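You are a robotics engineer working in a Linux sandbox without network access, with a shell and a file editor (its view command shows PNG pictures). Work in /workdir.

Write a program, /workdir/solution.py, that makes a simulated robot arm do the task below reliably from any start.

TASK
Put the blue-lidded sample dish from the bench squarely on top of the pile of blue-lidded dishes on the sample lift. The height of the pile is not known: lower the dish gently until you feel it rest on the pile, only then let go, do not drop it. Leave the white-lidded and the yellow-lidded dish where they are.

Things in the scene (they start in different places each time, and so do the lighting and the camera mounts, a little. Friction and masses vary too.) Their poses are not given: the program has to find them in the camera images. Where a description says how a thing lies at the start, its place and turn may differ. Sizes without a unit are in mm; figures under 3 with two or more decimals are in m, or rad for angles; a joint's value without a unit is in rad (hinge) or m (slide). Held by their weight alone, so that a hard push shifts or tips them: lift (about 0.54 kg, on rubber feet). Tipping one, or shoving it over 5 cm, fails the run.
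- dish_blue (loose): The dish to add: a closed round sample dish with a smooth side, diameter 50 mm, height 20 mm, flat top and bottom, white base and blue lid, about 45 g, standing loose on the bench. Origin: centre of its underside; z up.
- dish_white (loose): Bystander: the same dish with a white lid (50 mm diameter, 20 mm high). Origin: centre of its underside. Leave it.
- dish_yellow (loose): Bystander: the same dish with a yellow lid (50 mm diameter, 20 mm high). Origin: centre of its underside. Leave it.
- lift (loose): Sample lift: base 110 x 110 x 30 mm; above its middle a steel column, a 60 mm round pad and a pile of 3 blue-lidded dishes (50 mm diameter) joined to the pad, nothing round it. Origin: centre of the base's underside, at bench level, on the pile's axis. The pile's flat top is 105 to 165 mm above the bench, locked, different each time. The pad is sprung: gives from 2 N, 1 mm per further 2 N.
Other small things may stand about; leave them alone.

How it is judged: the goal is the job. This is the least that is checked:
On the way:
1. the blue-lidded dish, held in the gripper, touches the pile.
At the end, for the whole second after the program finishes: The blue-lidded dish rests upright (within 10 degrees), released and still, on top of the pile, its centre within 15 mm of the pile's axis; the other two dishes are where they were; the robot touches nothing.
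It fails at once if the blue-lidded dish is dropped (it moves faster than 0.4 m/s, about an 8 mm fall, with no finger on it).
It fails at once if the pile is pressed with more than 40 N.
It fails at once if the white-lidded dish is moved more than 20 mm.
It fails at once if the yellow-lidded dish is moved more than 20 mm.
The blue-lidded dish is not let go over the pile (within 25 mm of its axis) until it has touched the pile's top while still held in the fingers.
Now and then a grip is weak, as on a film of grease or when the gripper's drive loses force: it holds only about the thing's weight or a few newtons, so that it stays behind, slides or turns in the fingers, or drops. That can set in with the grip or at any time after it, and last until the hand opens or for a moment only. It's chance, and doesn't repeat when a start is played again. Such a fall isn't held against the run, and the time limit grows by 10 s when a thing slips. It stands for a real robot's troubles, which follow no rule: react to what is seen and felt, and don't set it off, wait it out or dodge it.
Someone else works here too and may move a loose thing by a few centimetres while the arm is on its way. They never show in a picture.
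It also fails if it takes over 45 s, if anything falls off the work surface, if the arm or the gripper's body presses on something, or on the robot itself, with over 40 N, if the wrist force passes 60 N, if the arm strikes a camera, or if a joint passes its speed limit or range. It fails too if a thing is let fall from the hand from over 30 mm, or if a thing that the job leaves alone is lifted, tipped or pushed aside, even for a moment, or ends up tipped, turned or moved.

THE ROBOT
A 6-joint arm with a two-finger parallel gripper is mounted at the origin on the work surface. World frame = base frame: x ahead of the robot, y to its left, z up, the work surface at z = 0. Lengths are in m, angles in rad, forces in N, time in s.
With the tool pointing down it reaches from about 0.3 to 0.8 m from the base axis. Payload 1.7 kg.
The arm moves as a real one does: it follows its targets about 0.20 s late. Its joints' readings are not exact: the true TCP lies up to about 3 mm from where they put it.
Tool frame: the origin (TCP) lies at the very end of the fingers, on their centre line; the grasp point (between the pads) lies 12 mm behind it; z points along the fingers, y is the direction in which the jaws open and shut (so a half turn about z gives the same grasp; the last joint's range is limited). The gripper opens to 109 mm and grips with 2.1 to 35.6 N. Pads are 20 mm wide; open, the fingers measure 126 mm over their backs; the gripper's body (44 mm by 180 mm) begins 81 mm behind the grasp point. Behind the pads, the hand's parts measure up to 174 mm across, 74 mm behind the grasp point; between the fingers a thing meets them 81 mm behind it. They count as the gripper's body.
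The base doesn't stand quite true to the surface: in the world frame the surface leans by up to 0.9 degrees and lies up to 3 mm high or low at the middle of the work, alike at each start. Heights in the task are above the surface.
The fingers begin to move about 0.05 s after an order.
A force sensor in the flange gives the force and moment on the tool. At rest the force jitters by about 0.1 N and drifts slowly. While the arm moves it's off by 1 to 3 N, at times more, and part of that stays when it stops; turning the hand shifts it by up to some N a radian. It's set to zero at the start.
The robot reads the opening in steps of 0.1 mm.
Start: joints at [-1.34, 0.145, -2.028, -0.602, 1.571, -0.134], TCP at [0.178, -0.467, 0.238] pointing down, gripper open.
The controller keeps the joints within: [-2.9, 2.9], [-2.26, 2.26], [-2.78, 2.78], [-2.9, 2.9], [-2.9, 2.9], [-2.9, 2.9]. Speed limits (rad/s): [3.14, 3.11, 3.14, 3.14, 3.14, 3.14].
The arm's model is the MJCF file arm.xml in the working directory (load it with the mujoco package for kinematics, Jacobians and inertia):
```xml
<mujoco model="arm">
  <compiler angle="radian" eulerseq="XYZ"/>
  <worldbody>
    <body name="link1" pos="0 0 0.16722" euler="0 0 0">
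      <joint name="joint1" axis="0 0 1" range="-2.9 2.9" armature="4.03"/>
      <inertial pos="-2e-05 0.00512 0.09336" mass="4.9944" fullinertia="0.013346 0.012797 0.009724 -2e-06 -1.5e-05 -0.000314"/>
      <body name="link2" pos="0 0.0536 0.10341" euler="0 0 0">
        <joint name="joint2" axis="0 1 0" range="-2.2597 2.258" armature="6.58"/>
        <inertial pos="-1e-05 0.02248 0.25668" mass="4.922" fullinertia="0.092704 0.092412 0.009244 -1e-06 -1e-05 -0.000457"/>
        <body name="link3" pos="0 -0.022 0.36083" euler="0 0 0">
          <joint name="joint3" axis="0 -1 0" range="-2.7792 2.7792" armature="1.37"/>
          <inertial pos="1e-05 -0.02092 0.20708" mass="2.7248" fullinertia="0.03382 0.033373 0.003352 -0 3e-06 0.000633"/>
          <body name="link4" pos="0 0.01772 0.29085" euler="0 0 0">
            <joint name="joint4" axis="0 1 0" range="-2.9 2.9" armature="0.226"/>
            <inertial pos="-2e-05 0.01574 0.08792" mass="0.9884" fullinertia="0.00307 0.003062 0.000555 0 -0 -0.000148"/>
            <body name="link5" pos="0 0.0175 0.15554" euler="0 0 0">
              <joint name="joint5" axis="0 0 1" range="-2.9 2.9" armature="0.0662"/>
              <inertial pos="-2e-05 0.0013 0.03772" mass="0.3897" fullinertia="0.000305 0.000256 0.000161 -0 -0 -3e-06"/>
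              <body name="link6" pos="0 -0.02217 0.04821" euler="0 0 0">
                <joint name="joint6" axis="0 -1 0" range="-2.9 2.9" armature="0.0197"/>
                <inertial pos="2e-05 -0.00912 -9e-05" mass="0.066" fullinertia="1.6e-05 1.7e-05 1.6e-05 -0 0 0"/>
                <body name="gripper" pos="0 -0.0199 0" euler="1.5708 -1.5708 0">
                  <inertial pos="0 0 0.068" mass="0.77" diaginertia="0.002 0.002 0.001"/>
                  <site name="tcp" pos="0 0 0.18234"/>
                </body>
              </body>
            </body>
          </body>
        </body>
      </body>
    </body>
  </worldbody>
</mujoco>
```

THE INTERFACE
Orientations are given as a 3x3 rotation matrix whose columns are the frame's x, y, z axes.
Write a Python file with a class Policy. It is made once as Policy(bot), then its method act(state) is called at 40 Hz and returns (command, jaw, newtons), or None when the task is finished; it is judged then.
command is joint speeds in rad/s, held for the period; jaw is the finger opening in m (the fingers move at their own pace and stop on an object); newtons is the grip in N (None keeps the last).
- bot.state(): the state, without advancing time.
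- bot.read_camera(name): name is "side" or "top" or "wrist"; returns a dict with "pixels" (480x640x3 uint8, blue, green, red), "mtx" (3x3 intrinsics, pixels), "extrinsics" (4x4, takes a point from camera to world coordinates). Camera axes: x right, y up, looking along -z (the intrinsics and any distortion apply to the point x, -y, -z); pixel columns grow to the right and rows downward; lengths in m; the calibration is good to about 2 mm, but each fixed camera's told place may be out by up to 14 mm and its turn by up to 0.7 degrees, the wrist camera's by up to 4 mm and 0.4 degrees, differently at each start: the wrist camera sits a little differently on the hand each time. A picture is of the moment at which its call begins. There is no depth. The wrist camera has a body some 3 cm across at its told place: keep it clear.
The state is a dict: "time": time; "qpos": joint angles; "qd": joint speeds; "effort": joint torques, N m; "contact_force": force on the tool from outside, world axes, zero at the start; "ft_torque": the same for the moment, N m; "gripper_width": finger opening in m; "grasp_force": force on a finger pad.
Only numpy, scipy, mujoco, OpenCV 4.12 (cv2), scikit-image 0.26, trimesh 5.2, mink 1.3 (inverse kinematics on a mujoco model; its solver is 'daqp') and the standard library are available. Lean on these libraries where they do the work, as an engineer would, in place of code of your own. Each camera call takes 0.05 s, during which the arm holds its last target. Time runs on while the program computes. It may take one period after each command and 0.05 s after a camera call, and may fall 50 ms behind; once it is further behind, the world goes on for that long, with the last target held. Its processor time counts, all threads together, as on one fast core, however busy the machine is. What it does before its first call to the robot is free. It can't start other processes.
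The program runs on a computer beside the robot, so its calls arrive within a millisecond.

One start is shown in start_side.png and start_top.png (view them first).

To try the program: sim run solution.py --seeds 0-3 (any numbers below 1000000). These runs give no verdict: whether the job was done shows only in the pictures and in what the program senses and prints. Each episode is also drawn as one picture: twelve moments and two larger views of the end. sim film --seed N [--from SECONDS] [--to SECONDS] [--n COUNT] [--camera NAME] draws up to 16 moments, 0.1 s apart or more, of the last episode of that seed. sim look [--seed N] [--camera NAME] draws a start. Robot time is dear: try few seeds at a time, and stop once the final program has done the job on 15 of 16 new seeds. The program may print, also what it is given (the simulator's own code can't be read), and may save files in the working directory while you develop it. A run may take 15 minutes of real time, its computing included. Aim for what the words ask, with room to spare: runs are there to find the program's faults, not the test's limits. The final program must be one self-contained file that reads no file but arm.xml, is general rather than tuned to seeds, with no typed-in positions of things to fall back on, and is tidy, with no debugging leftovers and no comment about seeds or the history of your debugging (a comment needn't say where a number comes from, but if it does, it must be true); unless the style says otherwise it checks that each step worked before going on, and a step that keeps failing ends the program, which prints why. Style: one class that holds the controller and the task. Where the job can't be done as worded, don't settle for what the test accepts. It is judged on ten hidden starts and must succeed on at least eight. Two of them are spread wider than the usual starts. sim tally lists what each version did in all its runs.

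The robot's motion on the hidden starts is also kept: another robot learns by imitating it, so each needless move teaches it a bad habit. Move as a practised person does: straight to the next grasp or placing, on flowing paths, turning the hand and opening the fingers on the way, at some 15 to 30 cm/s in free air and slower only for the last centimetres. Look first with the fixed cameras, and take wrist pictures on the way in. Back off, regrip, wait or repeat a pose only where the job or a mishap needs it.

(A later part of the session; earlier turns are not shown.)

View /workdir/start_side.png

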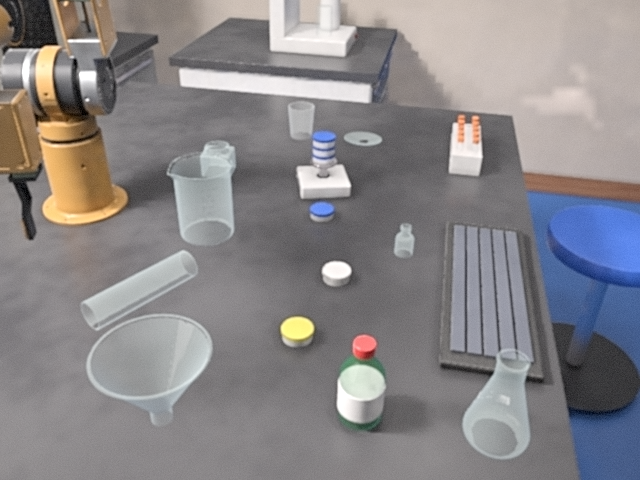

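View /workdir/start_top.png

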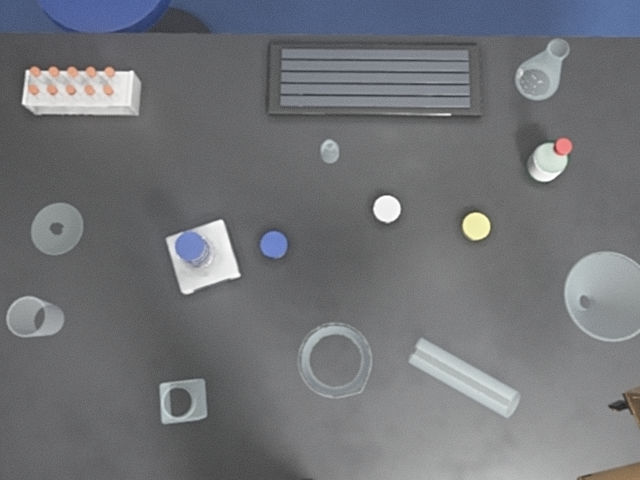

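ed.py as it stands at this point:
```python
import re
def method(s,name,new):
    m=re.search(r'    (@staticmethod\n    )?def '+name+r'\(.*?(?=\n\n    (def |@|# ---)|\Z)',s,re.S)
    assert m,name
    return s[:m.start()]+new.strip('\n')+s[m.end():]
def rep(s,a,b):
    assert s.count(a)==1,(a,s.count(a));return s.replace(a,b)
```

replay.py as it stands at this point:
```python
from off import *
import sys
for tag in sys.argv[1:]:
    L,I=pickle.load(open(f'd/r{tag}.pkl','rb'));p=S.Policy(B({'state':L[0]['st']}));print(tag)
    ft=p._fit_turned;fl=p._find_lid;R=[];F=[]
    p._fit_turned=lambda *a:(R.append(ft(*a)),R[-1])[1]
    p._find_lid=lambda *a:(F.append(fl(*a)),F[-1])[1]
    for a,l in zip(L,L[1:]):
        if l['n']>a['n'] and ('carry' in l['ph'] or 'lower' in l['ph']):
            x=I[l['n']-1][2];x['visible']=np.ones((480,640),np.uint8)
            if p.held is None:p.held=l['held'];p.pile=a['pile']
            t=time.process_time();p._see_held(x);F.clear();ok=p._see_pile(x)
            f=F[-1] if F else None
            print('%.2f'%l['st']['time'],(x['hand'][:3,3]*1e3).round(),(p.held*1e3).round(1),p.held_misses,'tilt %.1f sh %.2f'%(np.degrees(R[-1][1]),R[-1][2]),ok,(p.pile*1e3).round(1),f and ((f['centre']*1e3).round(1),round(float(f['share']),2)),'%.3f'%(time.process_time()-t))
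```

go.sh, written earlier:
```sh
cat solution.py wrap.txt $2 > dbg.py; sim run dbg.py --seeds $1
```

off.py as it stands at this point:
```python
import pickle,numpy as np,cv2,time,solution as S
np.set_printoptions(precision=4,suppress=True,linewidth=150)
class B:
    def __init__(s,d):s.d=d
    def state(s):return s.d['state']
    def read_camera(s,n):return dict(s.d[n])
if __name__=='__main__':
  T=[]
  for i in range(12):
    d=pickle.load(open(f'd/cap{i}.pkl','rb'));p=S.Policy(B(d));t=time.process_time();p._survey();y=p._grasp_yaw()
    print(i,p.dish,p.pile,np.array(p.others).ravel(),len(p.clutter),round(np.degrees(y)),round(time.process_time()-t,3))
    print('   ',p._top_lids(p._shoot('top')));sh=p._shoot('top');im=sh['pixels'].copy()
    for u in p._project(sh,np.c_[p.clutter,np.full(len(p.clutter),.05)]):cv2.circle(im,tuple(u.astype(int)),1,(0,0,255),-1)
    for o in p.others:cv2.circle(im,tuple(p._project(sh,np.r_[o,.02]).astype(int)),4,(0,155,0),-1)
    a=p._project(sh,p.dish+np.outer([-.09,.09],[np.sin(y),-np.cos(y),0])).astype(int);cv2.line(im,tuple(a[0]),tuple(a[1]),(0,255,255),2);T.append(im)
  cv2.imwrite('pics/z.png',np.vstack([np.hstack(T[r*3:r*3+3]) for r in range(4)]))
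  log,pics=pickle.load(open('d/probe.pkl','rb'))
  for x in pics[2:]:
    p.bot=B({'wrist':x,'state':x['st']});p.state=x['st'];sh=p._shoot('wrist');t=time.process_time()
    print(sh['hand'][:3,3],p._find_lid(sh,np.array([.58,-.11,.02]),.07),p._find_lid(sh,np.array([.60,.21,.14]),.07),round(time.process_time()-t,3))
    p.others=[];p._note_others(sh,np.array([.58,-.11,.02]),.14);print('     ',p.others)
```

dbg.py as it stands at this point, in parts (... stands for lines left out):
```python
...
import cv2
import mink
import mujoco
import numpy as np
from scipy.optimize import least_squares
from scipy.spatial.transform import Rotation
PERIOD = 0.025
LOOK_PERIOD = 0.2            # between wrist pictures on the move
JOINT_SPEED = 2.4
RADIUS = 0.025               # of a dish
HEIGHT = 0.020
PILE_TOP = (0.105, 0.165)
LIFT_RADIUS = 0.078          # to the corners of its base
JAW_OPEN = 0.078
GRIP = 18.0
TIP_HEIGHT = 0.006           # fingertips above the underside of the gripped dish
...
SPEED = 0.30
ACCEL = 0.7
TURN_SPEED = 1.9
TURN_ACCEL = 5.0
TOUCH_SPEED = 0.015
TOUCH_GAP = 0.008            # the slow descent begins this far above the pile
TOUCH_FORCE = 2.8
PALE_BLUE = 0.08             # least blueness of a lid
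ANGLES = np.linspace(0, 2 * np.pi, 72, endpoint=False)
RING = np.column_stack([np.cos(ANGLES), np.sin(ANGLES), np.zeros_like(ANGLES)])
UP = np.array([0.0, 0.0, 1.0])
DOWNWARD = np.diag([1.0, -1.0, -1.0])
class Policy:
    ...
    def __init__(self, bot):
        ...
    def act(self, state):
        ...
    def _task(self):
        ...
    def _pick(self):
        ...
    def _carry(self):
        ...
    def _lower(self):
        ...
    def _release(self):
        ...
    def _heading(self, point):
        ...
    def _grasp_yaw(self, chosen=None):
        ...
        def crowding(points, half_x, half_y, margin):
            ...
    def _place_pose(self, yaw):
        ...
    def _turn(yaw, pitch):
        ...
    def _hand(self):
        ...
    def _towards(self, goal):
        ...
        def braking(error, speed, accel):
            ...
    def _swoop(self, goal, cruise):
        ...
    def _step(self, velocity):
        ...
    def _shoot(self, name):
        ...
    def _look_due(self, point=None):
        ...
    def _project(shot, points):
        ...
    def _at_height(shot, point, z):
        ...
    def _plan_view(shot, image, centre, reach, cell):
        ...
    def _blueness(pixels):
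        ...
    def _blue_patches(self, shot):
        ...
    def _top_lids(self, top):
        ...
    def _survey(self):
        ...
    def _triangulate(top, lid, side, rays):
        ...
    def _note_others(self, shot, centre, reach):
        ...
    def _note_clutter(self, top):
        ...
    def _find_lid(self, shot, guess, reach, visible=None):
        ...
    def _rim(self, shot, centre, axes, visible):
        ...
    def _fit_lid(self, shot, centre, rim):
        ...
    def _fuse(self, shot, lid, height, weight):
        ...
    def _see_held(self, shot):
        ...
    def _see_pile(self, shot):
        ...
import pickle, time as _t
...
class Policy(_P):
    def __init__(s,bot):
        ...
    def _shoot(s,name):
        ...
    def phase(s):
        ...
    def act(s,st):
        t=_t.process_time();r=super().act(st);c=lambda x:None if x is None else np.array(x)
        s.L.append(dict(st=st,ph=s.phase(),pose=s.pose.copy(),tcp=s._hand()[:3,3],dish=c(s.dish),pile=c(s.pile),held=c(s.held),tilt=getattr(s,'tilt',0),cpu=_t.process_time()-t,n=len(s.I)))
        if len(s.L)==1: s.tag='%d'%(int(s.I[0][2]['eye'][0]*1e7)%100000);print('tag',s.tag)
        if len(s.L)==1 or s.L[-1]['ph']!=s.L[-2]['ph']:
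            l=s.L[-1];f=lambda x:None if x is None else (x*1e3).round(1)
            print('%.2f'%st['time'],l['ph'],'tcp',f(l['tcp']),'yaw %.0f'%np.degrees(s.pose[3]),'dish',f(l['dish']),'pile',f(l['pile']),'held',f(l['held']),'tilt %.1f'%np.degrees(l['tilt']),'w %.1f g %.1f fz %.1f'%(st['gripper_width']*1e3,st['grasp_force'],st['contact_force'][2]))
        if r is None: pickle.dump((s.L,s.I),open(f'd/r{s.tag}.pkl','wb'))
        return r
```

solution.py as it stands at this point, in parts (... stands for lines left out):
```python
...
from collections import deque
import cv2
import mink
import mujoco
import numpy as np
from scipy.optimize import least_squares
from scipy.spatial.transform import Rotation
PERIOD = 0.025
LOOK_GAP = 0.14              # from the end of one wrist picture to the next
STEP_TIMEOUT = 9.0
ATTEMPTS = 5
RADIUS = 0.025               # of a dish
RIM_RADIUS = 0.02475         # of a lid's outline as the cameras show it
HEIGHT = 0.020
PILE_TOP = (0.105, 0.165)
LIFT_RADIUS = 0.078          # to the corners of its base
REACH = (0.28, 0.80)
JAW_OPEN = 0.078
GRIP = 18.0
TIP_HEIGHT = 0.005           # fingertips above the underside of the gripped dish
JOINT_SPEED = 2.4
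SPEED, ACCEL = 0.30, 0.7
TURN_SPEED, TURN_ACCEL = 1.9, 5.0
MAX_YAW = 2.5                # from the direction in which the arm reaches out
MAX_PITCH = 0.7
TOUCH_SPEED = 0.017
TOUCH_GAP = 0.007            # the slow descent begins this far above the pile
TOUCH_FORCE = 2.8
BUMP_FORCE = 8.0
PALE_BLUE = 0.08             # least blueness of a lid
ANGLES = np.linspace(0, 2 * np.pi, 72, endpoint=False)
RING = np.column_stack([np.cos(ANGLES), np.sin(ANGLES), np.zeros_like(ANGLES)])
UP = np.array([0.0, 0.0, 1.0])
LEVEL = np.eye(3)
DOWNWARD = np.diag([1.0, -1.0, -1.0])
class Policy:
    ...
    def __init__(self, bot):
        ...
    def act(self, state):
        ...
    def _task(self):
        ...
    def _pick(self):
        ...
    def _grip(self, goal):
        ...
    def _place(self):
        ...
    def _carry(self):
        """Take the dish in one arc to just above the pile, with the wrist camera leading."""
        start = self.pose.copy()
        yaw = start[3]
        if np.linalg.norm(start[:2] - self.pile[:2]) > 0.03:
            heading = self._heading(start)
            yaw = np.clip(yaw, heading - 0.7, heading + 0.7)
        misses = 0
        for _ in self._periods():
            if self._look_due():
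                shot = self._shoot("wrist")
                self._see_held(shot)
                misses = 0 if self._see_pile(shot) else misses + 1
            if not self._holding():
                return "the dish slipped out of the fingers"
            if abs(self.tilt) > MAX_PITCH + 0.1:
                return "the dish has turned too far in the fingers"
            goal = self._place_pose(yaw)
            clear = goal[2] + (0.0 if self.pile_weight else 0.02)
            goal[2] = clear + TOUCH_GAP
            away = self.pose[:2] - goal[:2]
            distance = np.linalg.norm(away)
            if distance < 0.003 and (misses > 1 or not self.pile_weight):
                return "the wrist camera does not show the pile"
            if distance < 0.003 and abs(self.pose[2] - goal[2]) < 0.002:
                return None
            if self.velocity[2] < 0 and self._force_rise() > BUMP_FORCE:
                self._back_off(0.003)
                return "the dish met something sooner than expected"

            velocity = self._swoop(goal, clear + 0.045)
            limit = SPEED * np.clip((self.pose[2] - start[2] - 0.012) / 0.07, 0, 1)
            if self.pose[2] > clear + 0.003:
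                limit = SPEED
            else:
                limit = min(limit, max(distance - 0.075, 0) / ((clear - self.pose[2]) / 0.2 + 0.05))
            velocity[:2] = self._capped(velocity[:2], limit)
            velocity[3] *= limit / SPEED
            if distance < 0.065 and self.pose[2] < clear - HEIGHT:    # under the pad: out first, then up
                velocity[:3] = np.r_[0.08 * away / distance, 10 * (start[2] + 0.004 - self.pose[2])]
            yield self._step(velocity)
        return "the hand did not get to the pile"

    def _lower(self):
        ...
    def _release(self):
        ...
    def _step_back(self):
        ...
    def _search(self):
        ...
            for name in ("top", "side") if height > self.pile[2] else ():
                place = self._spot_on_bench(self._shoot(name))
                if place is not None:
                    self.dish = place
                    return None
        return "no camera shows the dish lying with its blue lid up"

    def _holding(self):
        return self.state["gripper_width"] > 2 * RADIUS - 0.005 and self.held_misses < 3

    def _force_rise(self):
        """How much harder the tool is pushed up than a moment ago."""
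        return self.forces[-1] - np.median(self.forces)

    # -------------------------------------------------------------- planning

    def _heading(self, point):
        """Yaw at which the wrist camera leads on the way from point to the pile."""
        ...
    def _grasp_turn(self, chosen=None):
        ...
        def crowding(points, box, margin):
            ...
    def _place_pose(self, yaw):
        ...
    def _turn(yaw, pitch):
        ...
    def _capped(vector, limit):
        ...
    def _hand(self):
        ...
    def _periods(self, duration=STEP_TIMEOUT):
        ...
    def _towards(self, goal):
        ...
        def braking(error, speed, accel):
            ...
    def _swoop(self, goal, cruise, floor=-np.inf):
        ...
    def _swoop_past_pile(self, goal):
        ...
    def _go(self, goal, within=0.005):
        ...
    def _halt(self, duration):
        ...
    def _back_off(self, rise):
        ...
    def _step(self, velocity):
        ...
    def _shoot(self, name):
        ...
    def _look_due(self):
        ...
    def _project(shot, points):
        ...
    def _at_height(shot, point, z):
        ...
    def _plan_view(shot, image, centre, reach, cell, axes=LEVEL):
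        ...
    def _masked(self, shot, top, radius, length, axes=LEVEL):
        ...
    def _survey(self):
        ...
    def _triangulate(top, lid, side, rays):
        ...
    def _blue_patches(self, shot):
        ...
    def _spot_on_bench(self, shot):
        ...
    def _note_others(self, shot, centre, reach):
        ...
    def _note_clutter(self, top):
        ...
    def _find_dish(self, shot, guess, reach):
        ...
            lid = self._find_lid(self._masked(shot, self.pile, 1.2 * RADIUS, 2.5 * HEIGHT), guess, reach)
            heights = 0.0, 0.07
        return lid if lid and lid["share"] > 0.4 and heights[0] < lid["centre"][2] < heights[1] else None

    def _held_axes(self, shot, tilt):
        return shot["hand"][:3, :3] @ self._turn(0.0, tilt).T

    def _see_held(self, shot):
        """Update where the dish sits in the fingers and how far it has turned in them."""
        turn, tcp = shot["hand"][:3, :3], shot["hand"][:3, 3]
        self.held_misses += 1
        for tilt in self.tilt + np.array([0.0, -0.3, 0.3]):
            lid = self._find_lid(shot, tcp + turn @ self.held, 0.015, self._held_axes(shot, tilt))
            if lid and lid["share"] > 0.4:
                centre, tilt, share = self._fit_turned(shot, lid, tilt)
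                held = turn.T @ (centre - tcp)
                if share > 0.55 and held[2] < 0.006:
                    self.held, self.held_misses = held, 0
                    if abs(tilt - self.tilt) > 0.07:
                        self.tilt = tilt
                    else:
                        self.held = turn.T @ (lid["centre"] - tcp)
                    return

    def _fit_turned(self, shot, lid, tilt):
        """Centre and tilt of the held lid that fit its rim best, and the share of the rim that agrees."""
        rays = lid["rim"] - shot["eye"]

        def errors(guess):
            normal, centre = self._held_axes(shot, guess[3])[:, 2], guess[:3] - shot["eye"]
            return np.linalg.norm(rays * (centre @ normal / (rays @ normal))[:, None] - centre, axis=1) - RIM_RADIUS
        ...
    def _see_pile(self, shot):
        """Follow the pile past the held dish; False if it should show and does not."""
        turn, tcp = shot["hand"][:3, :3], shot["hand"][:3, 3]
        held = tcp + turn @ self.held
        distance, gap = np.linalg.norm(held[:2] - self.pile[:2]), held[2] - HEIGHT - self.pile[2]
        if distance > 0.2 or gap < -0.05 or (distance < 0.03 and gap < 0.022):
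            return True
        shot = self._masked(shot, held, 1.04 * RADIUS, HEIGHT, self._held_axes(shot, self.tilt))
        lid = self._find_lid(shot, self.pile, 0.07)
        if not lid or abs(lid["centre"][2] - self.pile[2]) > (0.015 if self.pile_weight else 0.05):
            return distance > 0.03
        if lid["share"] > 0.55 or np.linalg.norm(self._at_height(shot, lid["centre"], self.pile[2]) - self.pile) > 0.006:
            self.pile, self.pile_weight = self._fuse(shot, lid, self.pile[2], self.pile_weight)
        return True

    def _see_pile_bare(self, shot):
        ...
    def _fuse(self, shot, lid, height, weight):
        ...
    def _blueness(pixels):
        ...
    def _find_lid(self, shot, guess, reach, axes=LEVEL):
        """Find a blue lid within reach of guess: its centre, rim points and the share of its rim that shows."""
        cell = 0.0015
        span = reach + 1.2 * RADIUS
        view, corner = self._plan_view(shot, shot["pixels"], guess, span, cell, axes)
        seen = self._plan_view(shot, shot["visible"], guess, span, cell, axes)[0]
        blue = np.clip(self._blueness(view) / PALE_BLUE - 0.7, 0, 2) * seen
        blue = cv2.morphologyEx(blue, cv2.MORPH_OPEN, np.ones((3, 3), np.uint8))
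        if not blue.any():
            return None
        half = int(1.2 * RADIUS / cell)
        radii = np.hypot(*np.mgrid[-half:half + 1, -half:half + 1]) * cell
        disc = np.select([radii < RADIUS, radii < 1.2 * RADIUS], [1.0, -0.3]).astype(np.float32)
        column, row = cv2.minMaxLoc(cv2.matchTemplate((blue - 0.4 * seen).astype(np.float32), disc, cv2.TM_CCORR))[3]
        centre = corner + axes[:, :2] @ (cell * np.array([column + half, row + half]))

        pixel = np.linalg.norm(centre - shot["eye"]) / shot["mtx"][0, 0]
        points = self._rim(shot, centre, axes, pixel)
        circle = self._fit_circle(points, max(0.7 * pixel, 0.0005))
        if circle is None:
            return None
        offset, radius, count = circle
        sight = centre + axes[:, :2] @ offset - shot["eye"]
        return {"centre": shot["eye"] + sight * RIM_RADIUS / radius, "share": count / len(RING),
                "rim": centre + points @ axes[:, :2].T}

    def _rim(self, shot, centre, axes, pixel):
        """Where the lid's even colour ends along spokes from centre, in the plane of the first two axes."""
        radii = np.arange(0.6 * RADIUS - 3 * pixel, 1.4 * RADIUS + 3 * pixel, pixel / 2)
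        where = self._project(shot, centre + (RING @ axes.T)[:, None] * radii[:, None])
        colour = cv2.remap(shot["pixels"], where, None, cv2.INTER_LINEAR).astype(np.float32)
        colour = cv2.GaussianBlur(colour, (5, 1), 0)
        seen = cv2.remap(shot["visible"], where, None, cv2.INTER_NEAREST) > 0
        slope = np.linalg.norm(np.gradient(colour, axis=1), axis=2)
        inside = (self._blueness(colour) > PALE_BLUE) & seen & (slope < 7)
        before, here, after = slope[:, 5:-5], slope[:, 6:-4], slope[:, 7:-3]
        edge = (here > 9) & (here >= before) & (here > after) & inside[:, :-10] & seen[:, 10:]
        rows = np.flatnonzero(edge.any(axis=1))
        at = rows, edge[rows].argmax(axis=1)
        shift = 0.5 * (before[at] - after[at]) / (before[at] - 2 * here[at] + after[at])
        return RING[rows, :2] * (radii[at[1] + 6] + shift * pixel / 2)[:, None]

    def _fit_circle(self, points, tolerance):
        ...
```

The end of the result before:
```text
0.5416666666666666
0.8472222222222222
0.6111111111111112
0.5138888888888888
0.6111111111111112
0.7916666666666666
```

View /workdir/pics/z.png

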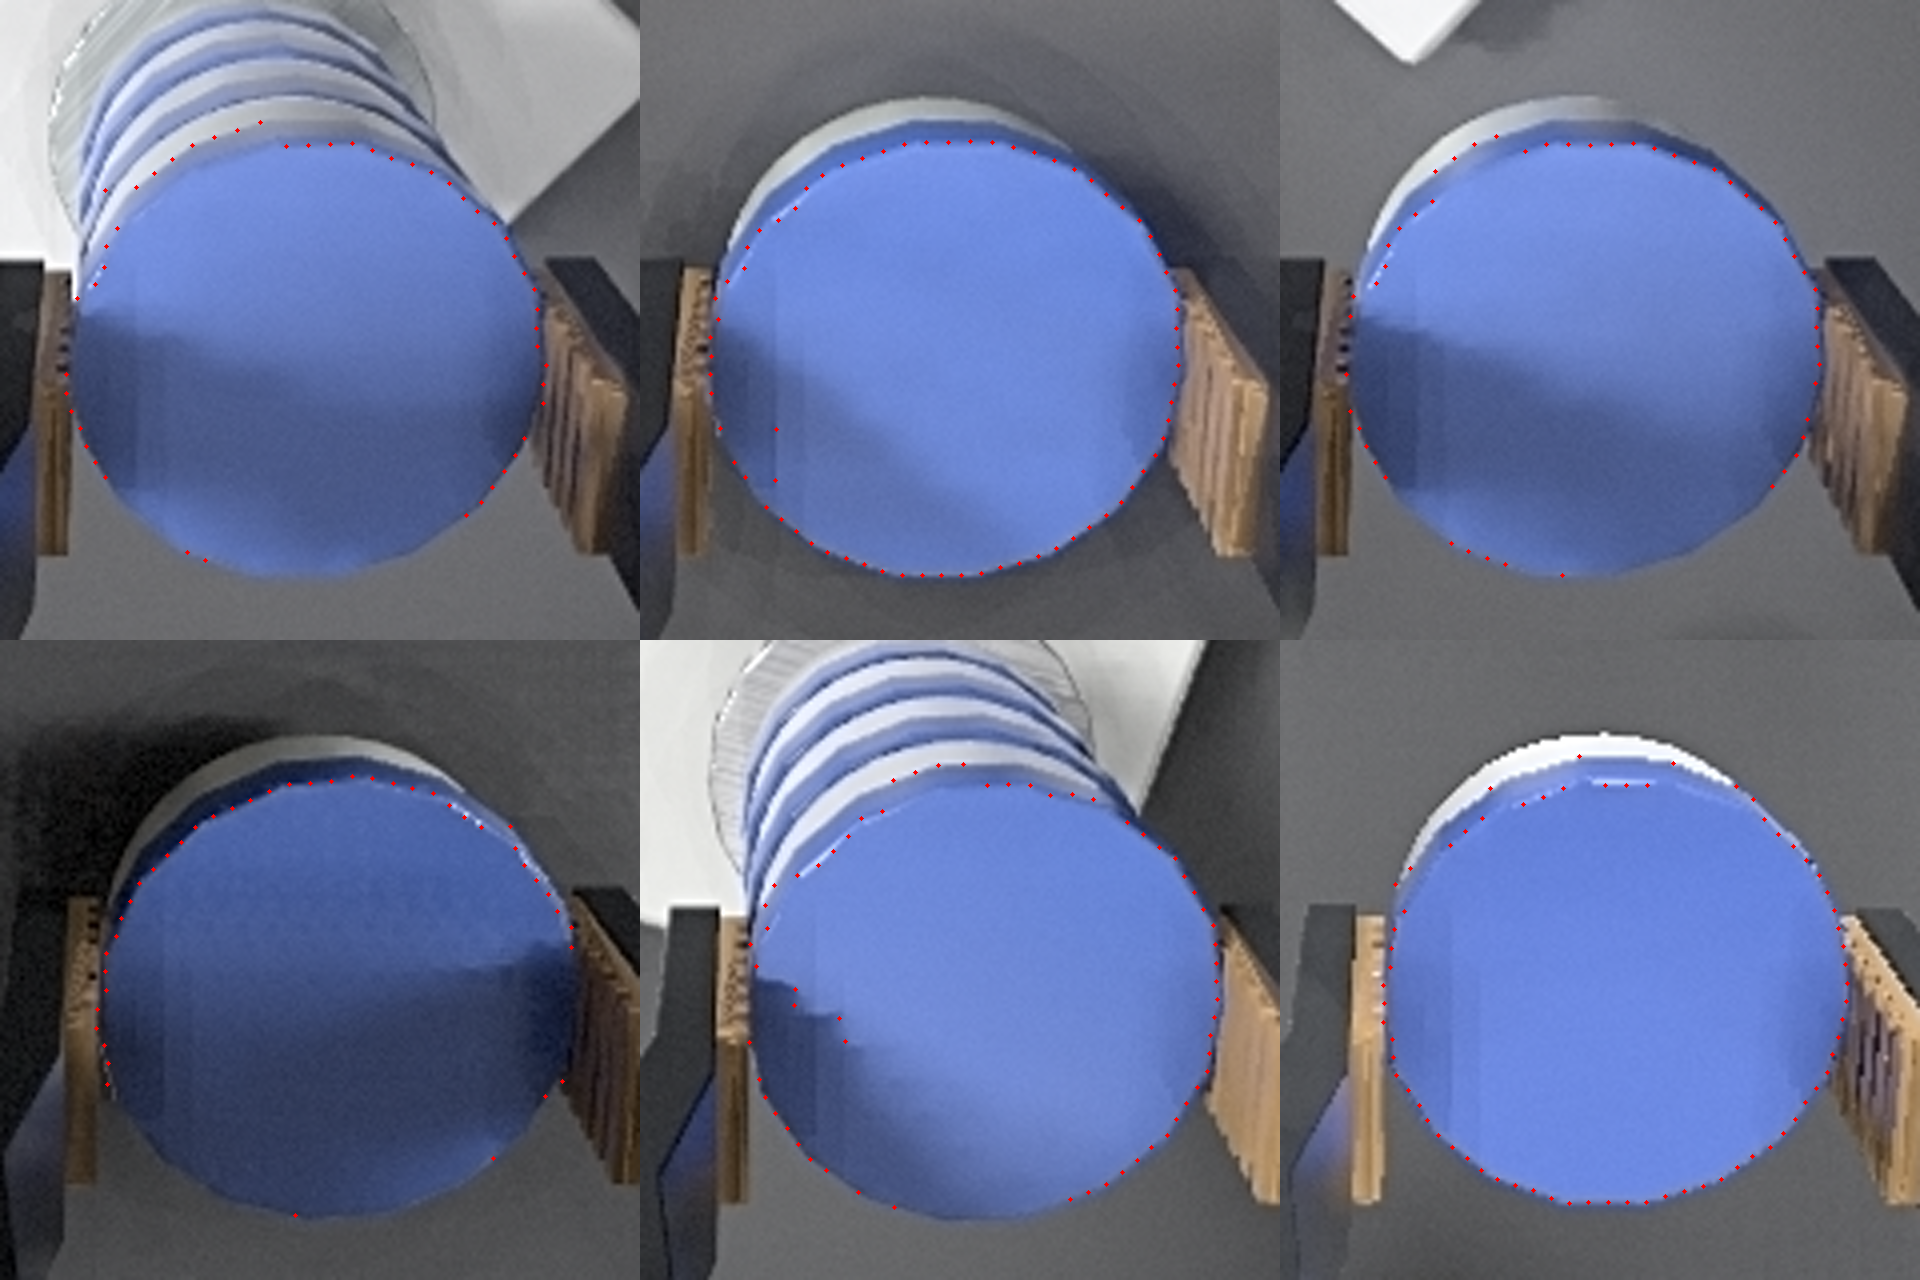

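```bash
cd /workdir; cat > e2.py <<'E'
from ed import *
s=open('solution.py').read()
s=rep(s,'''        slope = np.linalg.norm(np.gradient(colour, axis=1), axis=2)
        inside = (self._blueness(colour) > PALE_BLUE) & seen & (slope < 7)
        before, here, after = slope[:, 5:-5], slope[:, 6:-4], slope[:, 7:-3]
        edge = (here > 9) & (here >= before) & (here > after) & inside[:, :-10] & seen[:, 10:]
''','''        blueness = self._blueness(colour)
        slope = np.linalg.norm(np.gradient(np.dstack([np.log(colour + 30), 1.5 * blueness]), axis=1), axis=2)
        inside = (blueness > PALE_BLUE) & seen & (slope < 0.05)
        before, here, after = slope[:, 6:-5], slope[:, 7:-4], slope[:, 8:-3]
        edge = (here > 0.055) & (here >= before) & (here > after) & inside[:, :-11] & seen[:, 11:]
''')
s=rep(s,"radii[at[1] + 6]","radii[at[1] + 7]")
s=rep(s,"max(0.7 * pixel, 0.0005)","max(0.7 * pixel, 0.0006)")
s=method(s,'_see_held','''
    def _see_held(self, shot):
        """Update where the dish sits in the fingers and how far it has turned in them."""
        turn, tcp = shot["hand"][:3, :3], shot["hand"][:3, 3]
        self.held_misses += 1
        for guess in self.tilt + np.array([0.0, -0.3, 0.3]):
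            lid = self._find_lid(shot, tcp + turn @ self.held, 0.015, self._held_axes(shot, guess))
            if not lid:
                continue
            centre, tilt, share = self._fit_turned(shot, lid, guess)
            if abs(tilt - self.tilt) < 0.1 or share < 0.7:
                if guess != self.tilt or lid["share"] < 0.45:
                    continue
                centre, tilt = lid["centre"], self.tilt
            held = turn.T @ (centre - tcp)
            if held[2] < 0.006:
                self.held, self.tilt, self.held_misses = held, tilt, 0
                return
''')
s=method(s,'_holding','''
    def _holding(self):
        """The fingers are a dish's width apart, and the dish is felt or seen between them."""
        return (self.state["gripper_width"] > 2 * RADIUS - 0.005
                and (self.state["grasp_force"] > 0.3 * GRIP or self.held_misses < 2))
''')
s=rep(s,"if abs(self.tilt) > MAX_PITCH + 0.1:","if abs(self.tilt) > MAX_PITCH + 0.1 or self.held_misses > 8:")
s=rep(s,"(distance < 0.03 and gap < 0.022)","(distance < 0.03 and gap < 0.03)")
open('solution.py','w').write(s)
E
python e2.py; python replay.py 33912 60063 44636 65618 | sed 's/array//' | awk 'NR%2==0'; python off.py | sed 's/np.float64//g;s/array//g' 2>&1| head -3; sed -i "s/print('   ',p._top_lids(p._shoot('top')));//; s/p._grasp_yaw()/p._grasp_turn()[0]/" off.py; python off.py | sed 's/np.float64//g;s/array//g' | head -12
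```

```text
3.88 [ 570. -117.    9.] [  1.3   0.5 -15.7] 0 tilt -0.7 sh 0.79 True [600.4 214.9 140.9] None 0.015
4.28 [ 572. -117.   22.] [  1.5   0.3 -15.9] 0 tilt -1.0 sh 0.78 True [600.4 214.9 140.9] None 0.011
4.67 [576. -77.  91.] [  0.6   0.9 -14.4] 0 tilt -1.0 sh 0.68 True [600.4 214.9 140.9] None 0.013
5.08 [583.  11. 160.] [  1.    0.6 -14.7] 0 tilt -0.8 sh 0.79 True [600.4 214.9 140.9] None 0.012
5.47 [590. 101. 203.] [  0.7   0.8 -14.3] 0 tilt -0.7 sh 0.72 True [585.2 212.8 134.3] (([585.2, 212.8, 134.3]), 0.96) 0.017
5.88 [591. 177. 204.] [  0.7   0.8 -14.5] 0 tilt -1.1 sh 0.85 True [586.  211.3 134.8] (([586. , 211.3, 134.9]), 0.93) 0.016
6.28 [587. 206. 181.] [  0.7   0.8 -14.4] 0 tilt -0.7 sh 0.82 True [586.4 211.3 134.9] (([586.9, 211.1, 136.1]), 0.46) 0.016
6.67 [586. 211. 156.] [  0.5   1.  -14.2] 0 tilt -0.9 sh 0.82 True [586.4 211.3 134.9] None 0.012
7.08 [586. 211. 148.] [  0.5   1.  -14.2] 0 tilt -0.8 sh 0.76 True [586.4 211.3 134.9] None 0.012
7.47 [586. 211. 143.] [  0.8   0.8 -14.4] 0 tilt -0.7 sh 0.76 True [586.4 211.3 134.9] None 0.011
60063
3.58 [ 509. -337.   12.] [  1.5  -3.4 -15.2] 0 tilt -0.6 sh 0.89 True [530.3 283.9 105. ] None 0.011
3.98 [ 512. -329.   59.] [  1.4  -3.4 -15. ] 0 tilt -0.8 sh 0.90 True [530.3 283.9 105. ] None 0.010
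4.38 [ 516. -255.  130.] [  1.4  -3.4 -15. ] 0 tilt -0.6 sh 0.89 True [530.3 283.9 105. ] None 0.010
4.78 [ 519. -164.  171.] [  1.4  -3.4 -14.9] 0 tilt -0.4 sh 0.86 True [530.3 283.9 105. ] None 0.010
5.17 [523. -74. 180.] [  1.   -3.2 -14.4] 0 tilt -1.4 sh 0.90 True [530.3 283.9 105. ] None 0.010
5.58 [525.  17. 180.] [  1.3  -3.3 -14.9] 0 tilt -1.3 sh 0.92 True [530.3 283.9 105. ] None 0.012
5.97 [528. 107. 182.] [  1.1  -3.3 -14.5] 0 tilt -1.1 sh 0.94 True [529.1 266.9 105. ] (([529. , 266.2, 107.2]), 0.39) 0.016
6.38 [531. 196. 182.] [  1.1  -3.4 -14.6] 0 tilt -0.5 sh 0.89 True [530.3 263.2 116. ] (([530.3, 263.3, 116.9]), 0.93) 0.017
6.78 [533. 248. 169.] [  1.   -3.3 -14.3] 0 tilt -1.0 sh 0.83 True [530.8 262.9 115.8] (([530.8, 262.2, 113.5]), 0.67) 0.011
7.17 [535. 261. 149.] [  1.   -3.3 -14.4] 0 tilt -0.3 sh 0.83 True [530.8 262.9 115.8] None 0.008
7.58 [534. 262. 133.] [  0.8  -3.3 -14.3] 0 tilt -0.6 sh 0.81 True [530.8 262.9 115.8] None 0.009
7.97 [534. 262. 128.] [  0.8  -3.3 -14.1] 0 tilt -0.2 sh 0.85 True [530.8 262.9 115.8] None 0.008
8.38 [534. 262. 123.] [  0.8  -3.3 -14.3] 0 tilt -0.7 sh 0.88 True [530.8 262.9 115.8] None 0.009
3.77 [ 581. -203.    9.] [  0.6   0.1 -14.6] 0 tilt -0.3 sh 0.81 True [512.  225.1 143.7] None 0.010
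4.17 [ 582. -204.   22.] [  0.6   0.2 -14.6] 0 tilt -0.9 sh 0.81 True [512.  225.1 143.7] None 0.009
4.58 [ 577. -165.   92.] [  1.    0.1 -12. ] 0 tilt -1.0 sh 0.79 True [512.  225.1 143.7] None 0.010
4.97 [564. -78. 164.] [  0.    0.4 -10.7] 0 tilt -0.9 sh 0.75 True [512.  225.1 143.7] None 0.010
5.38 [550.  12. 211.] [  0.7   0.2 -11.7] 0 tilt -1.0 sh 0.76 True [512.  225.1 143.7] None 0.009
5.78 [533. 101. 221.] [ -0.1   0.4 -10.5] 0 tilt -1.0 sh 0.75 True [494.  217.8 141.7] (([494. , 217.8, 141.7]), 0.88) 0.015
6.17 [515. 180. 215.] [  0.1   0.4 -10.8] 0 tilt -1.1 sh 0.75 True [494.6 216.3 141. ] (([494.6, 216.3, 140.6]), 0.99) 0.016
6.58 [498. 211. 195.] [  1.    0.1 -12. ] 0 tilt -3.0 sh 0.74 True [495.  215.7 141.2] (([495.3, 215.7, 140.8]), 0.38) 0.015
6.97 [495. 216. 169.] [  0.9   0.2 -11.9] 0 tilt -1.0 sh 0.82 True [495.  215.7 141.2] None 0.009
7.38 [495. 216. 160.] [  0.2   0.3 -11.1] 0 tilt -1.3 sh 0.79 True [495.  215.7 141.2] None 0.011
7.78 [495. 216. 155.] [  0.3   0.4 -11.2] 0 tilt -0.7 sh 0.83 True [495.  215.7 141.2] None 0.009
65618
4.45 [464.  96.   5.] [  1.3  -0.3 -15.3] 0 tilt -3.1 sh 0.75 True [479.4 227.7 127. ] None 0.009
4.85 [465. 103.  50.] [  1.1  -0.2 -14.8] 0 tilt -2.6 sh 0.74 True [479.4 227.7 127. ] None 0.008
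5.25 [469. 131. 122.] [  1.5  -0.2 -15.4] 0 tilt -1.7 sh 0.76 True [473.3 231.3 140. ] (([473.3, 231.3, 140. ]), 0.96) 0.012
5.65 [473. 176. 177.] [  1.1  -0.2 -14.9] 0 tilt -2.4 sh 0.72 True [473.1 229.9 139.7] (([473. , 229.9, 140. ]), 0.96) 0.013
6.05 [474. 218. 190.] [  1.4  -0.2 -15.4] 0 tilt -2.4 sh 0.79 True [473.1 229.3 139.8] (([473. , 229. , 140.7]), 0.53) 0.013
6.45 [475. 227. 167.] [  1.2  -0.3 -14.9] 0 tilt -3.7 sh 0.74 True [473.1 229.3 139.8] None 0.010
6.85 [475. 228. 155.] [  1.4  -0.1 -15.1] 0 tilt -2.6 sh 0.76 True [473.1 229.3 139.8] None 0.009
7.25 [475. 228. 150.] [  1.3  -0.2 -15.1] 0 tilt -2.5 sh 0.71 True [473.1 229.3 139.8] None 0.009
0 [ 0.5035 -0.3152  0.02  ] [0.5289 0.2825 0.105 ] [ 0.5595 -0.1772] 395 74 0.028
1 [0.4779 0.0673 0.02  ] [0.4789 0.2282 0.1266] [ 0.5839 -0.1767] 225 83 0.023
2 [ 0.5809 -0.1141  0.02  ] [0.6003 0.215  0.1408] [ 0.5529 -0.2541  0.5749 -0.0301] 456 72 0.025
3 [ 0.5795 -0.19    0.02  ] [0.5122 0.2249 0.1439] [ 0.5515 -0.274   0.5655 -0.018 ] 455 85 0.025
4 [ 0.5071 -0.0516  0.02  ] [0.6207 0.1207 0.1399] [ 0.4791 -0.2856  0.5071  0.0404] 316 43 0.035
5 [ 0.4776 -0.1616  0.02  ] [0.5354 0.1771 0.117 ] [ 0.5936 -0.2796  0.4296 -0.0196] 189 67 0.037
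6 [ 0.5324 -0.2814  0.02  ] [0.5894 0.2341 0.1567] [ 0.5764 -0.1654  0.4884  0.0026  0.6784 -0.0374] 477 70 0.036
7 [0.4857 0.0773 0.02  ] [0.5493 0.2547 0.1459] [ 0.5337 -0.1767] 207 55 0.044
8 [ 0.4243 -0.2753  0.02  ] [0.493  0.2393 0.1329] [ 0.5543 -0.3073  0.4783 -0.0373] 104 67 0.028
9 [ 0.6668 -0.1684  0.02  ] [0.6087 0.276  0.1555] [ 0.5008 -0.1704  0.4448  0.0296] 677 83 0.024
10 [ 0.5601 -0.0874  0.02  ] [0.5604 0.1143 0.1522] [ 0.5421 -0.1714  0.4641 -0.2394] 491 74 0.026
11 [ 0.6306 -0.1363  0.02  ] [0.5894 0.1553 0.1311] [ 0.5426 -0.3123  0.5686 -0.0063  0.6886 -0.0283] 559 42 0.027
Traceback (most recent call last):
  File "/workdir/off.py", line 10, in <module>
    d=pickle.load(open(f'd/cap{i}.pkl','rb'));p=S.Policy(B(d));t=time.process_time();p._survey();y=p._grasp_yaw()
                                                                                                   ^^^^^^^^^^^^
AttributeError: 'Policy' object has no attribute '_grasp_yaw'. Did you mean: '_grasp_turn'?
Traceback (most recent call last):
  File "/workdir/off.py", line 20, in <module>
    print(sh['hand'][:3,3],p._find_lid(sh,np.array([.58,-.11,.02]),.07),p._find_lid(sh,np.array([.60,.21,.14]),.07),round(time.process_time()-t,3))
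    ~~~~~^^^^^^^^^^^^^^^^^^^^^^^^^^^^^^^^^^^^^^^^^^^^^^^^^^^^^^^^^^^^^^^^^^^^^^^^^^^^^^^^^^^^^^^^^^^^^^^^^^^^^^^^^^^^^^^^^^^^^^^^^^^^^^^^^^^^^^^^^^
BrokenPipeError: [Errno 32] Broken pipe
```

```bash
cd /workdir; sed -i 's/abs(tilt - self.tilt) < 0.1 /abs(tilt - self.tilt) < 0.12 /' solution.py
python - <<'E'
s=open('wrap.txt').read()
s=s.replace("""        if r is None: pickle""","""        if r is None:
            w=s._shoot('wrist');lid=s._find_lid(w,s.pile+[0,0,.02],.03);s._shoot('side')
            C=[l for l in s.L if ('carry' in l['ph'] or 'lower' in l['ph'])]
            print('END off',lid and ((lid['centre']-s.pile)*1e3).round(1),'weak at',[round(l['st']['time'],2) for l in C if l['st']['grasp_force']<10][::4],'cpu %.3f'%max(l['cpu'] for l in s.L[1:]))
        if r is None: pickle""").replace("l['ph'],'tcp'","l['ph'].split('/')[-1],'tcp'")
open('wrap.txt','w').write(s)
E
sh go.sh 4-11 | grep -v drawn
```

```text
seed 4: ran (10.85 s, 0.1 s of it while the program computed)
  peaks (forces smoothed over 0.04 s; joint_speed as a share of its limit): {'wrist_N': 2.69, 'joint_speed': 0.42}
  printed:
    tag 87029
    0.00 _pick tcp [ 178.3 -466.6  237.7] yaw -69 dish [ 532.3 -281.3   20. ] pile [589.8 234.5 155.6] held None tilt 0.0 w 108.7 g 0.0 fz 0.0
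    3.25 _grip tcp [ 542.5 -282.4   12. ] yaw 70 dish [ 542.8 -282.5   21.6] pile [589.8 234.5 155.6] held None tilt 0.0 w 78.0 g 0.0 fz -0.3
    3.55 _carry tcp [ 543.7 -283.     8.3] yaw 70 dish [ 542.8 -282.5   21.6] pile [589.8 234.5 155.6] held [  0.3  -0.5 -13.8] tilt 0.0 w 49.5 g 18.0 fz 2.9
    7.25 _lower tcp [597.  237.5 175. ] yaw 70 dish [ 542.8 -282.5   21.6] pile [595.7 237.4 152.1] held [ -0.4  -0.3 -12.4] tilt 0.0 w 49.8 g 7.2 fz -0.3
    8.35 _release tcp [596.8 238.  157.5] yaw 70 dish [ 542.8 -282.5   21.6] pile [595.7 237.4 152.1] held [ -0.5  -0.3 -15.3] tilt 0.0 w 49.8 g 7.2 fz 1.0
    8.57 _go tcp [596.7 237.9 156.3] yaw 70 dish [ 542.8 -282.5   21.6] pile [595.7 237.4 152.1] held [ -0.5  -0.3 -15.3] tilt 0.0 w 63.0 g 0.0 fz -0.1
    The dish stands on the pile.
    9.30  tcp [596.4 237.9 209.6] yaw 70 dish [ 542.8 -282.5   21.6] pile [595.7 237.4 152.1] held [ -0.5  -0.3 -15.3] tilt 0.0 w 78.0 g 0.0 fz -0.2
    END off [ 0.1  0.  20.6] weak at [3.73, 3.88, 4.03, 4.12, 4.28, 4.42, 4.53, 4.67, 4.83, 4.92, 5.08, 5.22, 5.33, 5.47, 5.62, 5.72, 5.88, 6.03, 6.12, 6.28, 6.42, 6.53, 6.67, 6.83, 6.92, 7.08, 7.22, 7.33, 7.47, 7.62, 7.72, 7.88, 8.03, 8.12, 8.28] cpu 0.034
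seed 5: ran (9.72 s)
  peaks (forces smoothed over 0.04 s; joint_speed as a share of its limit): {'wrist_N': 4.45, 'joint_speed': 0.4}
  printed:
    tag 1028
    0.00 _pick tcp [ 178.3 -466.6  237.7] yaw -69 dish [507.2 -51.7  20. ] pile [620.7 120.7 139.9] held None tilt 0.0 w 108.7 g 0.0 fz 0.0
    3.60 _grip tcp [510.8 -49.3  10.7] yaw 43 dish [510.6 -49.6  20.3] pile [620.7 120.7 139.9] held None tilt 0.0 w 78.0 g 0.0 fz 0.1
    3.90 _carry tcp [511.7 -49.5   7. ] yaw 43 dish [510.6 -49.6  20.3] pile [620.7 120.7 139.9] held [ -0.4   0.4 -13.6] tilt 0.0 w 49.5 g 18.0 fz 2.8
    6.25 _lower tcp [625.9 126.3 154.1] yaw 43 dish [510.6 -49.6  20.3] pile [624.7 125.7 131. ] held [ -0.7   0.6 -12.7] tilt 0.0 w 49.5 g 18.0 fz -0.9
    7.17 _halt tcp [626.1 126.8 139.4] yaw 43 dish [510.6 -49.6  20.3] pile [624.7 125.7 131. ] held [ -0.7   0.5 -12.9] tilt 0.0 w 49.5 g 18.0 fz 3.4
    7.38 _release tcp [626.1 126.8 138.7] yaw 43 dish [510.6 -49.6  20.3] pile [624.7 125.7 131. ] held [ -0.7   0.5 -12.9] tilt 0.0 w 49.5 g 18.0 fz 4.7
    7.55 _go tcp [626.  126.8 138.5] yaw 43 dish [510.6 -49.6  20.3] pile [624.7 125.7 131. ] held [ -0.7   0.5 -12.9] tilt 0.0 w 62.8 g 0.0 fz 0.1
    The dish stands on the pile.
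    8.28  tcp [625.  126.7 190.5] yaw 43 dish [510.6 -49.6  20.3] pile [624.7 125.7 131. ] held [ -0.7   0.5 -12.9] tilt 0.0 w 78.0 g 0.0 fz -0.5
    END off [ 0.5 -0.  21.1] weak at [] cpu 0.033
seed 6: ran (12.69 s, 0.12 s of it while the program computed)
  peaks (forces smoothed over 0.04 s; joint_speed as a share of its limit): {'wrist_N': 5.28, 'joint_speed': 0.4}
  printed:
    tag 37406
    0.00 _pick tcp [ 178.3 -466.6  237.7] yaw -69 dish [ 477.7 -161.7   20. ] pile [535.3 177.1 117. ] held None tilt 0.0 w 108.7 g 0.0 fz 0.0
    3.12 _grip tcp [ 478.8 -157.9   17.4] yaw 67 dish [ 479.  -157.8   26.5] pile [535.3 177.1 117. ] held None tilt 0.0 w 78.0 g 0.0 fz 0.9
    3.42 _carry tcp [ 479.9 -158.3   13.1] yaw 67 dish [ 479.  -157.8   26.5] pile [535.3 177.1 117. ] held [  0.1   0.7 -13.7] tilt 0.0 w 49.4 g 18.0 fz 3.6
    Trying again: the dish slipped out of the fingers
    3.80 _halt tcp [ 480.6 -158.6   23.1] yaw 67 dish [ 479.  -157.8   26.5] pile [535.3 177.1 117. ] held None tilt 0.0 w 43.7 g 0.0 fz -0.9
    4.20 _pick tcp [ 484.7 -144.1   79.6] yaw 67 dish [ 481.4 -158.9   26.3] pile [535.3 177.1 117. ] held None tilt 0.0 w 74.4 g 0.0 fz 0.1
    5.80 _grip tcp [ 481.7 -158.9   15.9] yaw 68 dish [ 481.9 -159.2   26.5] pile [535.3 177.1 117. ] held None tilt 0.0 w 78.0 g 0.0 fz 0.3
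    6.15 _carry tcp [ 482.2 -159.3   12.6] yaw 68 dish [ 481.9 -159.2   26.5] pile [535.3 177.1 117. ] held [  0.2   0.8 -14.4] tilt 0.0 w 49.4 g 18.0 fz 1.4
    9.07 _lower tcp [538.5 179.  140.8] yaw 68 dish [ 481.9 -159.2   26.5] pile [537.9 177.9 119.1] held [ -0.9   0.8 -12.8] tilt 0.0 w 49.4 g 18.0 fz -0.3
    10.03 _halt tcp [538.7 179.3 126.9] yaw 68 dish [ 481.9 -159.2   26.5] pile [537.9 177.9 119.1] held [ -0.9   0.5 -12.8] tilt 0.0 w 49.4 g 18.0 fz 4.1
    10.22 _release tcp [538.7 179.3 126. ] yaw 68 dish [ 481.9 -159.2   26.5] pile [537.9 177.9 119.1] held [ -0.9   0.5 -12.8] tilt 0.0 w 49.4 g 18.0 fz 6.0
    10.40 _go tcp [538.6 179.3 125.8] yaw 68 dish [ 481.9 -159.2   26.5] pile [537.9 177.9 119.1] held [ -0.9   0.5 -12.8] tilt 0.0 w 62.7 g 0.0 fz 1.1
    The dish stands on the pile.
    11.12  tcp [537.5 179.  177.7] yaw 68 dish [ 481.9 -159.2   26.5] pile [537.9 177.9 119.1] held [ -0.9   0.5 -12.8] tilt 0.0 w 78.0 g 0.0 fz 0.5
    END off [ 0.5  0.3 20.6] weak at [3.6, 3.75] cpu 0.029
seed 7: ran (10.12 s, 0.09 s of it while the program computed)
  peaks (forces smoothed over 0.04 s; joint_speed as a share of its limit): {'wrist_N': 5.03, 'joint_speed': 0.42}
  printed:
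    tag 7768
    0.00 _pick tcp [ 178.3 -466.6  237.7] yaw -69 dish [485.8  77.3  20. ] pile [549.4 254.5 146. ] held None tilt 0.0 w 108.7 g 0.0 fz 0.0
    3.92 _grip tcp [484.9  79.9  12. ] yaw 55 dish [484.9  80.   22.1] pile [549.4 254.5 146. ] held None tilt 0.0 w 78.0 g 0.0 fz 0.5
    4.22 _carry tcp [485.9  80.1   8.6] yaw 55 dish [484.9  80.   22.1] pile [549.4 254.5 146. ] held [ -0.4  -1.5 -13.5] tilt 0.0 w 49.4 g 18.0 fz 3.0
    6.60 _lower tcp [553.6 255.8 162.2] yaw 55 dish [484.9  80.   22.1] pile [551.  255.9 138.7] held [ -0.5  -1.4 -13. ] tilt 0.0 w 49.4 g 18.0 fz 0.4
    7.42 _halt tcp [553.8 256.2 148. ] yaw 55 dish [484.9  80.   22.1] pile [551.  255.9 138.7] held [ -1.3  -1.4 -12. ] tilt 0.0 w 49.4 g 18.0 fz 3.1
    7.67 _release tcp [553.9 256.2 147.1] yaw 55 dish [484.9  80.   22.1] pile [551.  255.9 138.7] held [ -1.3  -1.4 -12. ] tilt 0.0 w 49.4 g 18.0 fz 5.6
    7.85 _go tcp [553.7 256.2 146.9] yaw 55 dish [484.9  80.   22.1] pile [551.  255.9 138.7] held [ -1.3  -1.4 -12. ] tilt 0.0 w 62.7 g 0.0 fz 0.6
    The dish stands on the pile.
    8.57  tcp [552.8 256.1 199.1] yaw 55 dish [484.9  80.   22.1] pile [551.  255.9 138.7] held [ -1.3  -1.4 -12. ] tilt 0.0 w 78.0 g 0.0 fz 0.3
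    END off [ 0.9  0.4 23. ] weak at [] cpu 0.031
seed 8: ran (10.25 s)
  peaks (forces smoothed over 0.04 s; joint_speed as a share of its limit): {'wrist_N': 4.88, 'joint_speed': 0.4}; upsets: ['dish_blue was moved 16 mm at 1.5 s']
  printed:
    tag 19389
    0.00 _pick tcp [ 178.3 -466.6  237.7] yaw -69 dish [ 424.5 -275.5   20. ] pile [493.3 239.1 133. ] held None tilt 0.0 w 108.7 g 0.0 fz 0.0
    2.95 _grip tcp [ 428.7 -252.9   14.7] yaw 67 dish [ 428.9 -253.2   24.4] pile [493.3 239.1 133. ] held None tilt 0.0 w 78.0 g 0.0 fz -0.3
    3.25 _carry tcp [ 429.8 -253.7   10.9] yaw 67 dish [ 428.9 -253.2   24.4] pile [493.3 239.1 133. ] held [  0.2  -1.6 -14.2] tilt 0.0 w 49.5 g 18.0 fz 3.7
    6.80 _lower tcp [486.  241.2 158.8] yaw 67 dish [ 428.9 -253.2   24.4] pile [483.6 241.2 136.6] held [ -0.5  -1.5 -13.3] tilt 0.0 w 49.5 g 18.0 fz -0.4
    7.65 _halt tcp [486.2 241.5 144.7] yaw 67 dish [ 428.9 -253.2   24.4] pile [483.6 241.2 136.6] held [ -0.4  -1.5 -13.2] tilt 0.0 w 49.5 g 18.0 fz 3.0
    7.90 _release tcp [486.3 241.5 143.8] yaw 67 dish [ 428.9 -253.2   24.4] pile [483.6 241.2 136.6] held [ -0.4  -1.5 -13.2] tilt 0.0 w 49.5 g 18.0 fz 5.0
    8.07 _go tcp [486.2 241.5 143.7] yaw 67 dish [ 428.9 -253.2   24.4] pile [483.6 241.2 136.6] held [ -0.4  -1.5 -13.2] tilt 0.0 w 62.8 g 0.0 fz 0.7
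    The dish stands on the pile.
    8.80  tcp [485.1 241.1 195.5] yaw 67 dish [ 428.9 -253.2   24.4] pile [483.6 241.2 136.6] held [ -0.4  -1.5 -13.2] tilt 0.0 w 78.0 g 0.0 fz -0.1
    END off [ 0.4  0.2 22. ] weak at [] cpu 0.027
seed 9: ran (10.87 s)
  peaks (forces smoothed over 0.04 s; joint_speed as a share of its limit): {'wrist_N': 4.96, 'joint_speed': 0.41}; upsets: ['dish_blue was moved 22 mm at 2.3 s']
  printed:
    tag 55998
    0.00 _pick tcp [ 178.3 -466.6  237.7] yaw -69 dish [ 666.8 -168.4   20. ] pile [608.9 276.  155.6] held None tilt 0.0 w 108.7 g 0.0 fz 0.0
    3.75 _grip tcp [ 632.  -183.8   13.7] yaw 32 dish [ 632.  -184.3   24.1] pile [608.9 276.  155.6] held None tilt 0.0 w 78.0 g 0.0 fz -0.5
    4.05 _carry tcp [ 631.7 -184.1    9.9] yaw 32 dish [ 632.  -184.3   24.1] pile [608.9 276.  155.6] held [  0.3   1.2 -14.7] tilt 0.0 w 49.5 g 18.0 fz 2.2
    7.42 _lower tcp [594.6 272.4 164.5] yaw 53 dish [ 632.  -184.3   24.1] pile [594.8 272.1 142.5] held [  0.1   1.2 -14. ] tilt 0.0 w 49.5 g 18.0 fz -0.6
    8.32 _halt tcp [594.8 273.1 150.4] yaw 53 dish [ 632.  -184.3   24.1] pile [594.8 272.1 142.5] held [  0.2   1.2 -14.2] tilt 0.0 w 49.5 g 18.0 fz 3.1
    8.53 _release tcp [594.8 273.1 149.6] yaw 53 dish [ 632.  -184.3   24.1] pile [594.8 272.1 142.5] held [  0.2   1.2 -14.2] tilt 0.0 w 49.5 g 18.0 fz 4.7
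    8.70 _go tcp [594.7 273.1 149.4] yaw 53 dish [ 632.  -184.3   24.1] pile [594.8 272.1 142.5] held [  0.2   1.2 -14.2] tilt 0.0 w 62.8 g 0.0 fz -0.4
    The dish stands on the pile.
    9.43  tcp [593.9 272.8 201.5] yaw 53 dish [ 632.  -184.3   24.1] pile [594.8 272.1 142.5] held [  0.2   1.2 -14.2] tilt 0.0 w 78.0 g 0.0 fz -0.8
    END off [ 0.9  1.1 23.5] weak at [] cpu 0.030
seed 10: ran (10.09 s, 0.09 s of it while the program computed)
  peaks (forces smoothed over 0.04 s; joint_speed as a share of its limit): {'wrist_N': 4.09, 'joint_speed': 0.4}
  printed:
    tag 75860
    0.00 _pick tcp [ 178.3 -466.6  237.7] yaw -69 dish [ 630.5 -136.1   20. ] pile [589.5 155.4 131. ] held None tilt 0.0 w 108.7 g 0.0 fz 0.0
    3.70 _grip tcp [ 627.4 -135.5   11.6] yaw 42 dish [ 627.  -135.6   21.2] pile [589.5 155.4 131. ] held None tilt 0.0 w 78.0 g 0.0 fz 1.3
    4.00 _carry tcp [ 628.1 -135.7    8. ] yaw 42 dish [ 627.  -135.6   21.2] pile [589.5 155.4 131. ] held [ -0.3  -3.1 -13.6] tilt 0.0 w 49.5 g 18.0 fz 2.5
    6.70 _lower tcp [591.3 158.  130.8] yaw 57 dish [ 627.  -135.6   21.2] pile [587.5 159.3 109.8] held [ -0.8  -3.3 -13. ] tilt 0.0 w 49.5 g 18.0 fz -0.1
    7.40 _halt tcp [591.8 158.4 119.7] yaw 57 dish [ 627.  -135.6   21.2] pile [587.5 159.3 109.8] held [ -0.8  -3.3 -13.2] tilt 0.0 w 49.5 g 18.0 fz 2.9
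    7.65 _release tcp [591.9 158.4 118.9] yaw 57 dish [ 627.  -135.6   21.2] pile [587.5 159.3 109.8] held [ -0.8  -3.3 -13.2] tilt 0.0 w 49.5 g 18.0 fz 4.5
    7.83 _go tcp [591.7 158.4 118.7] yaw 57 dish [ 627.  -135.6   21.2] pile [587.5 159.3 109.8] held [ -0.8  -3.3 -13.2] tilt 0.0 w 62.8 g 0.0 fz 0.8
    The dish stands on the pile.
    8.55  tcp [590.7 158.2 170.8] yaw 57 dish [ 627.  -135.6   21.2] pile [587.5 159.3 109.8] held [ -0.8  -3.3 -13.2] tilt 0.0 w 78.0 g 0.0 fz -0.4
    END off [ 0.4 -0.4 21.2] weak at [] cpu 0.036
seed 11: ran (9.6 s)
  peaks (forces smoothed over 0.04 s; joint_speed as a share of its limit): {'wrist_N': 4.2, 'joint_speed': 0.4}
  printed:
    tag 27736
    0.00 _pick tcp [ 178.3 -466.6  237.7] yaw -69 dish [560.1 -87.4  20. ] pile [560.4 114.2 152.2] held None tilt 0.0 w 108.7 g 0.0 fz 0.0
    3.67 _grip tcp [572.  -90.   12.2] yaw 74 dish [573.  -90.8  21.4] pile [560.4 114.2 152.2] held None tilt 0.0 w 78.0 g 0.0 fz 0.6
    3.98 _carry tcp [574.  -90.5   8.2] yaw 74 dish [573.  -90.8  21.4] pile [560.4 114.2 152.2] held [ -0.9   0.8 -13. ] tilt 0.0 w 49.5 g 18.0 fz 4.5
    6.35 _lower tcp [573.4 109.7 169.9] yaw 74 dish [573.  -90.8  21.4] pile [573.3 108.6 146.3] held [ -1.3   1.  -12. ] tilt 0.0 w 49.5 g 18.0 fz -0.6
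    7.05 _halt tcp [573.7 110.3 158.2] yaw 74 dish [573.  -90.8  21.4] pile [573.3 108.6 146.3] held [ -1.2   0.9 -12.3] tilt 0.0 w 49.5 g 18.0 fz 3.5
    7.25 _release tcp [573.8 110.3 157.5] yaw 74 dish [573.  -90.8  21.4] pile [573.3 108.6 146.3] held [ -1.2   0.9 -12.3] tilt 0.0 w 49.5 g 18.0 fz 5.0
    7.42 _go tcp [573.7 110.3 157.4] yaw 74 dish [573.  -90.8  21.4] pile [573.3 108.6 146.3] held [ -1.2   0.9 -12.3] tilt 0.0 w 62.8 g 0.0 fz 0.8
    The dish stands on the pile.
    8.15  tcp [572.8 110.3 209.1] yaw 74 dish [573.  -90.8  21.4] pile [573.3 108.6 146.3] held [ -1.2   0.9 -12.3] tilt 0.0 w 78.0 g 0.0 fz -0.3
    END off [ 0.7 -0.3 24. ] weak at [] cpu 0.022
8 run
```

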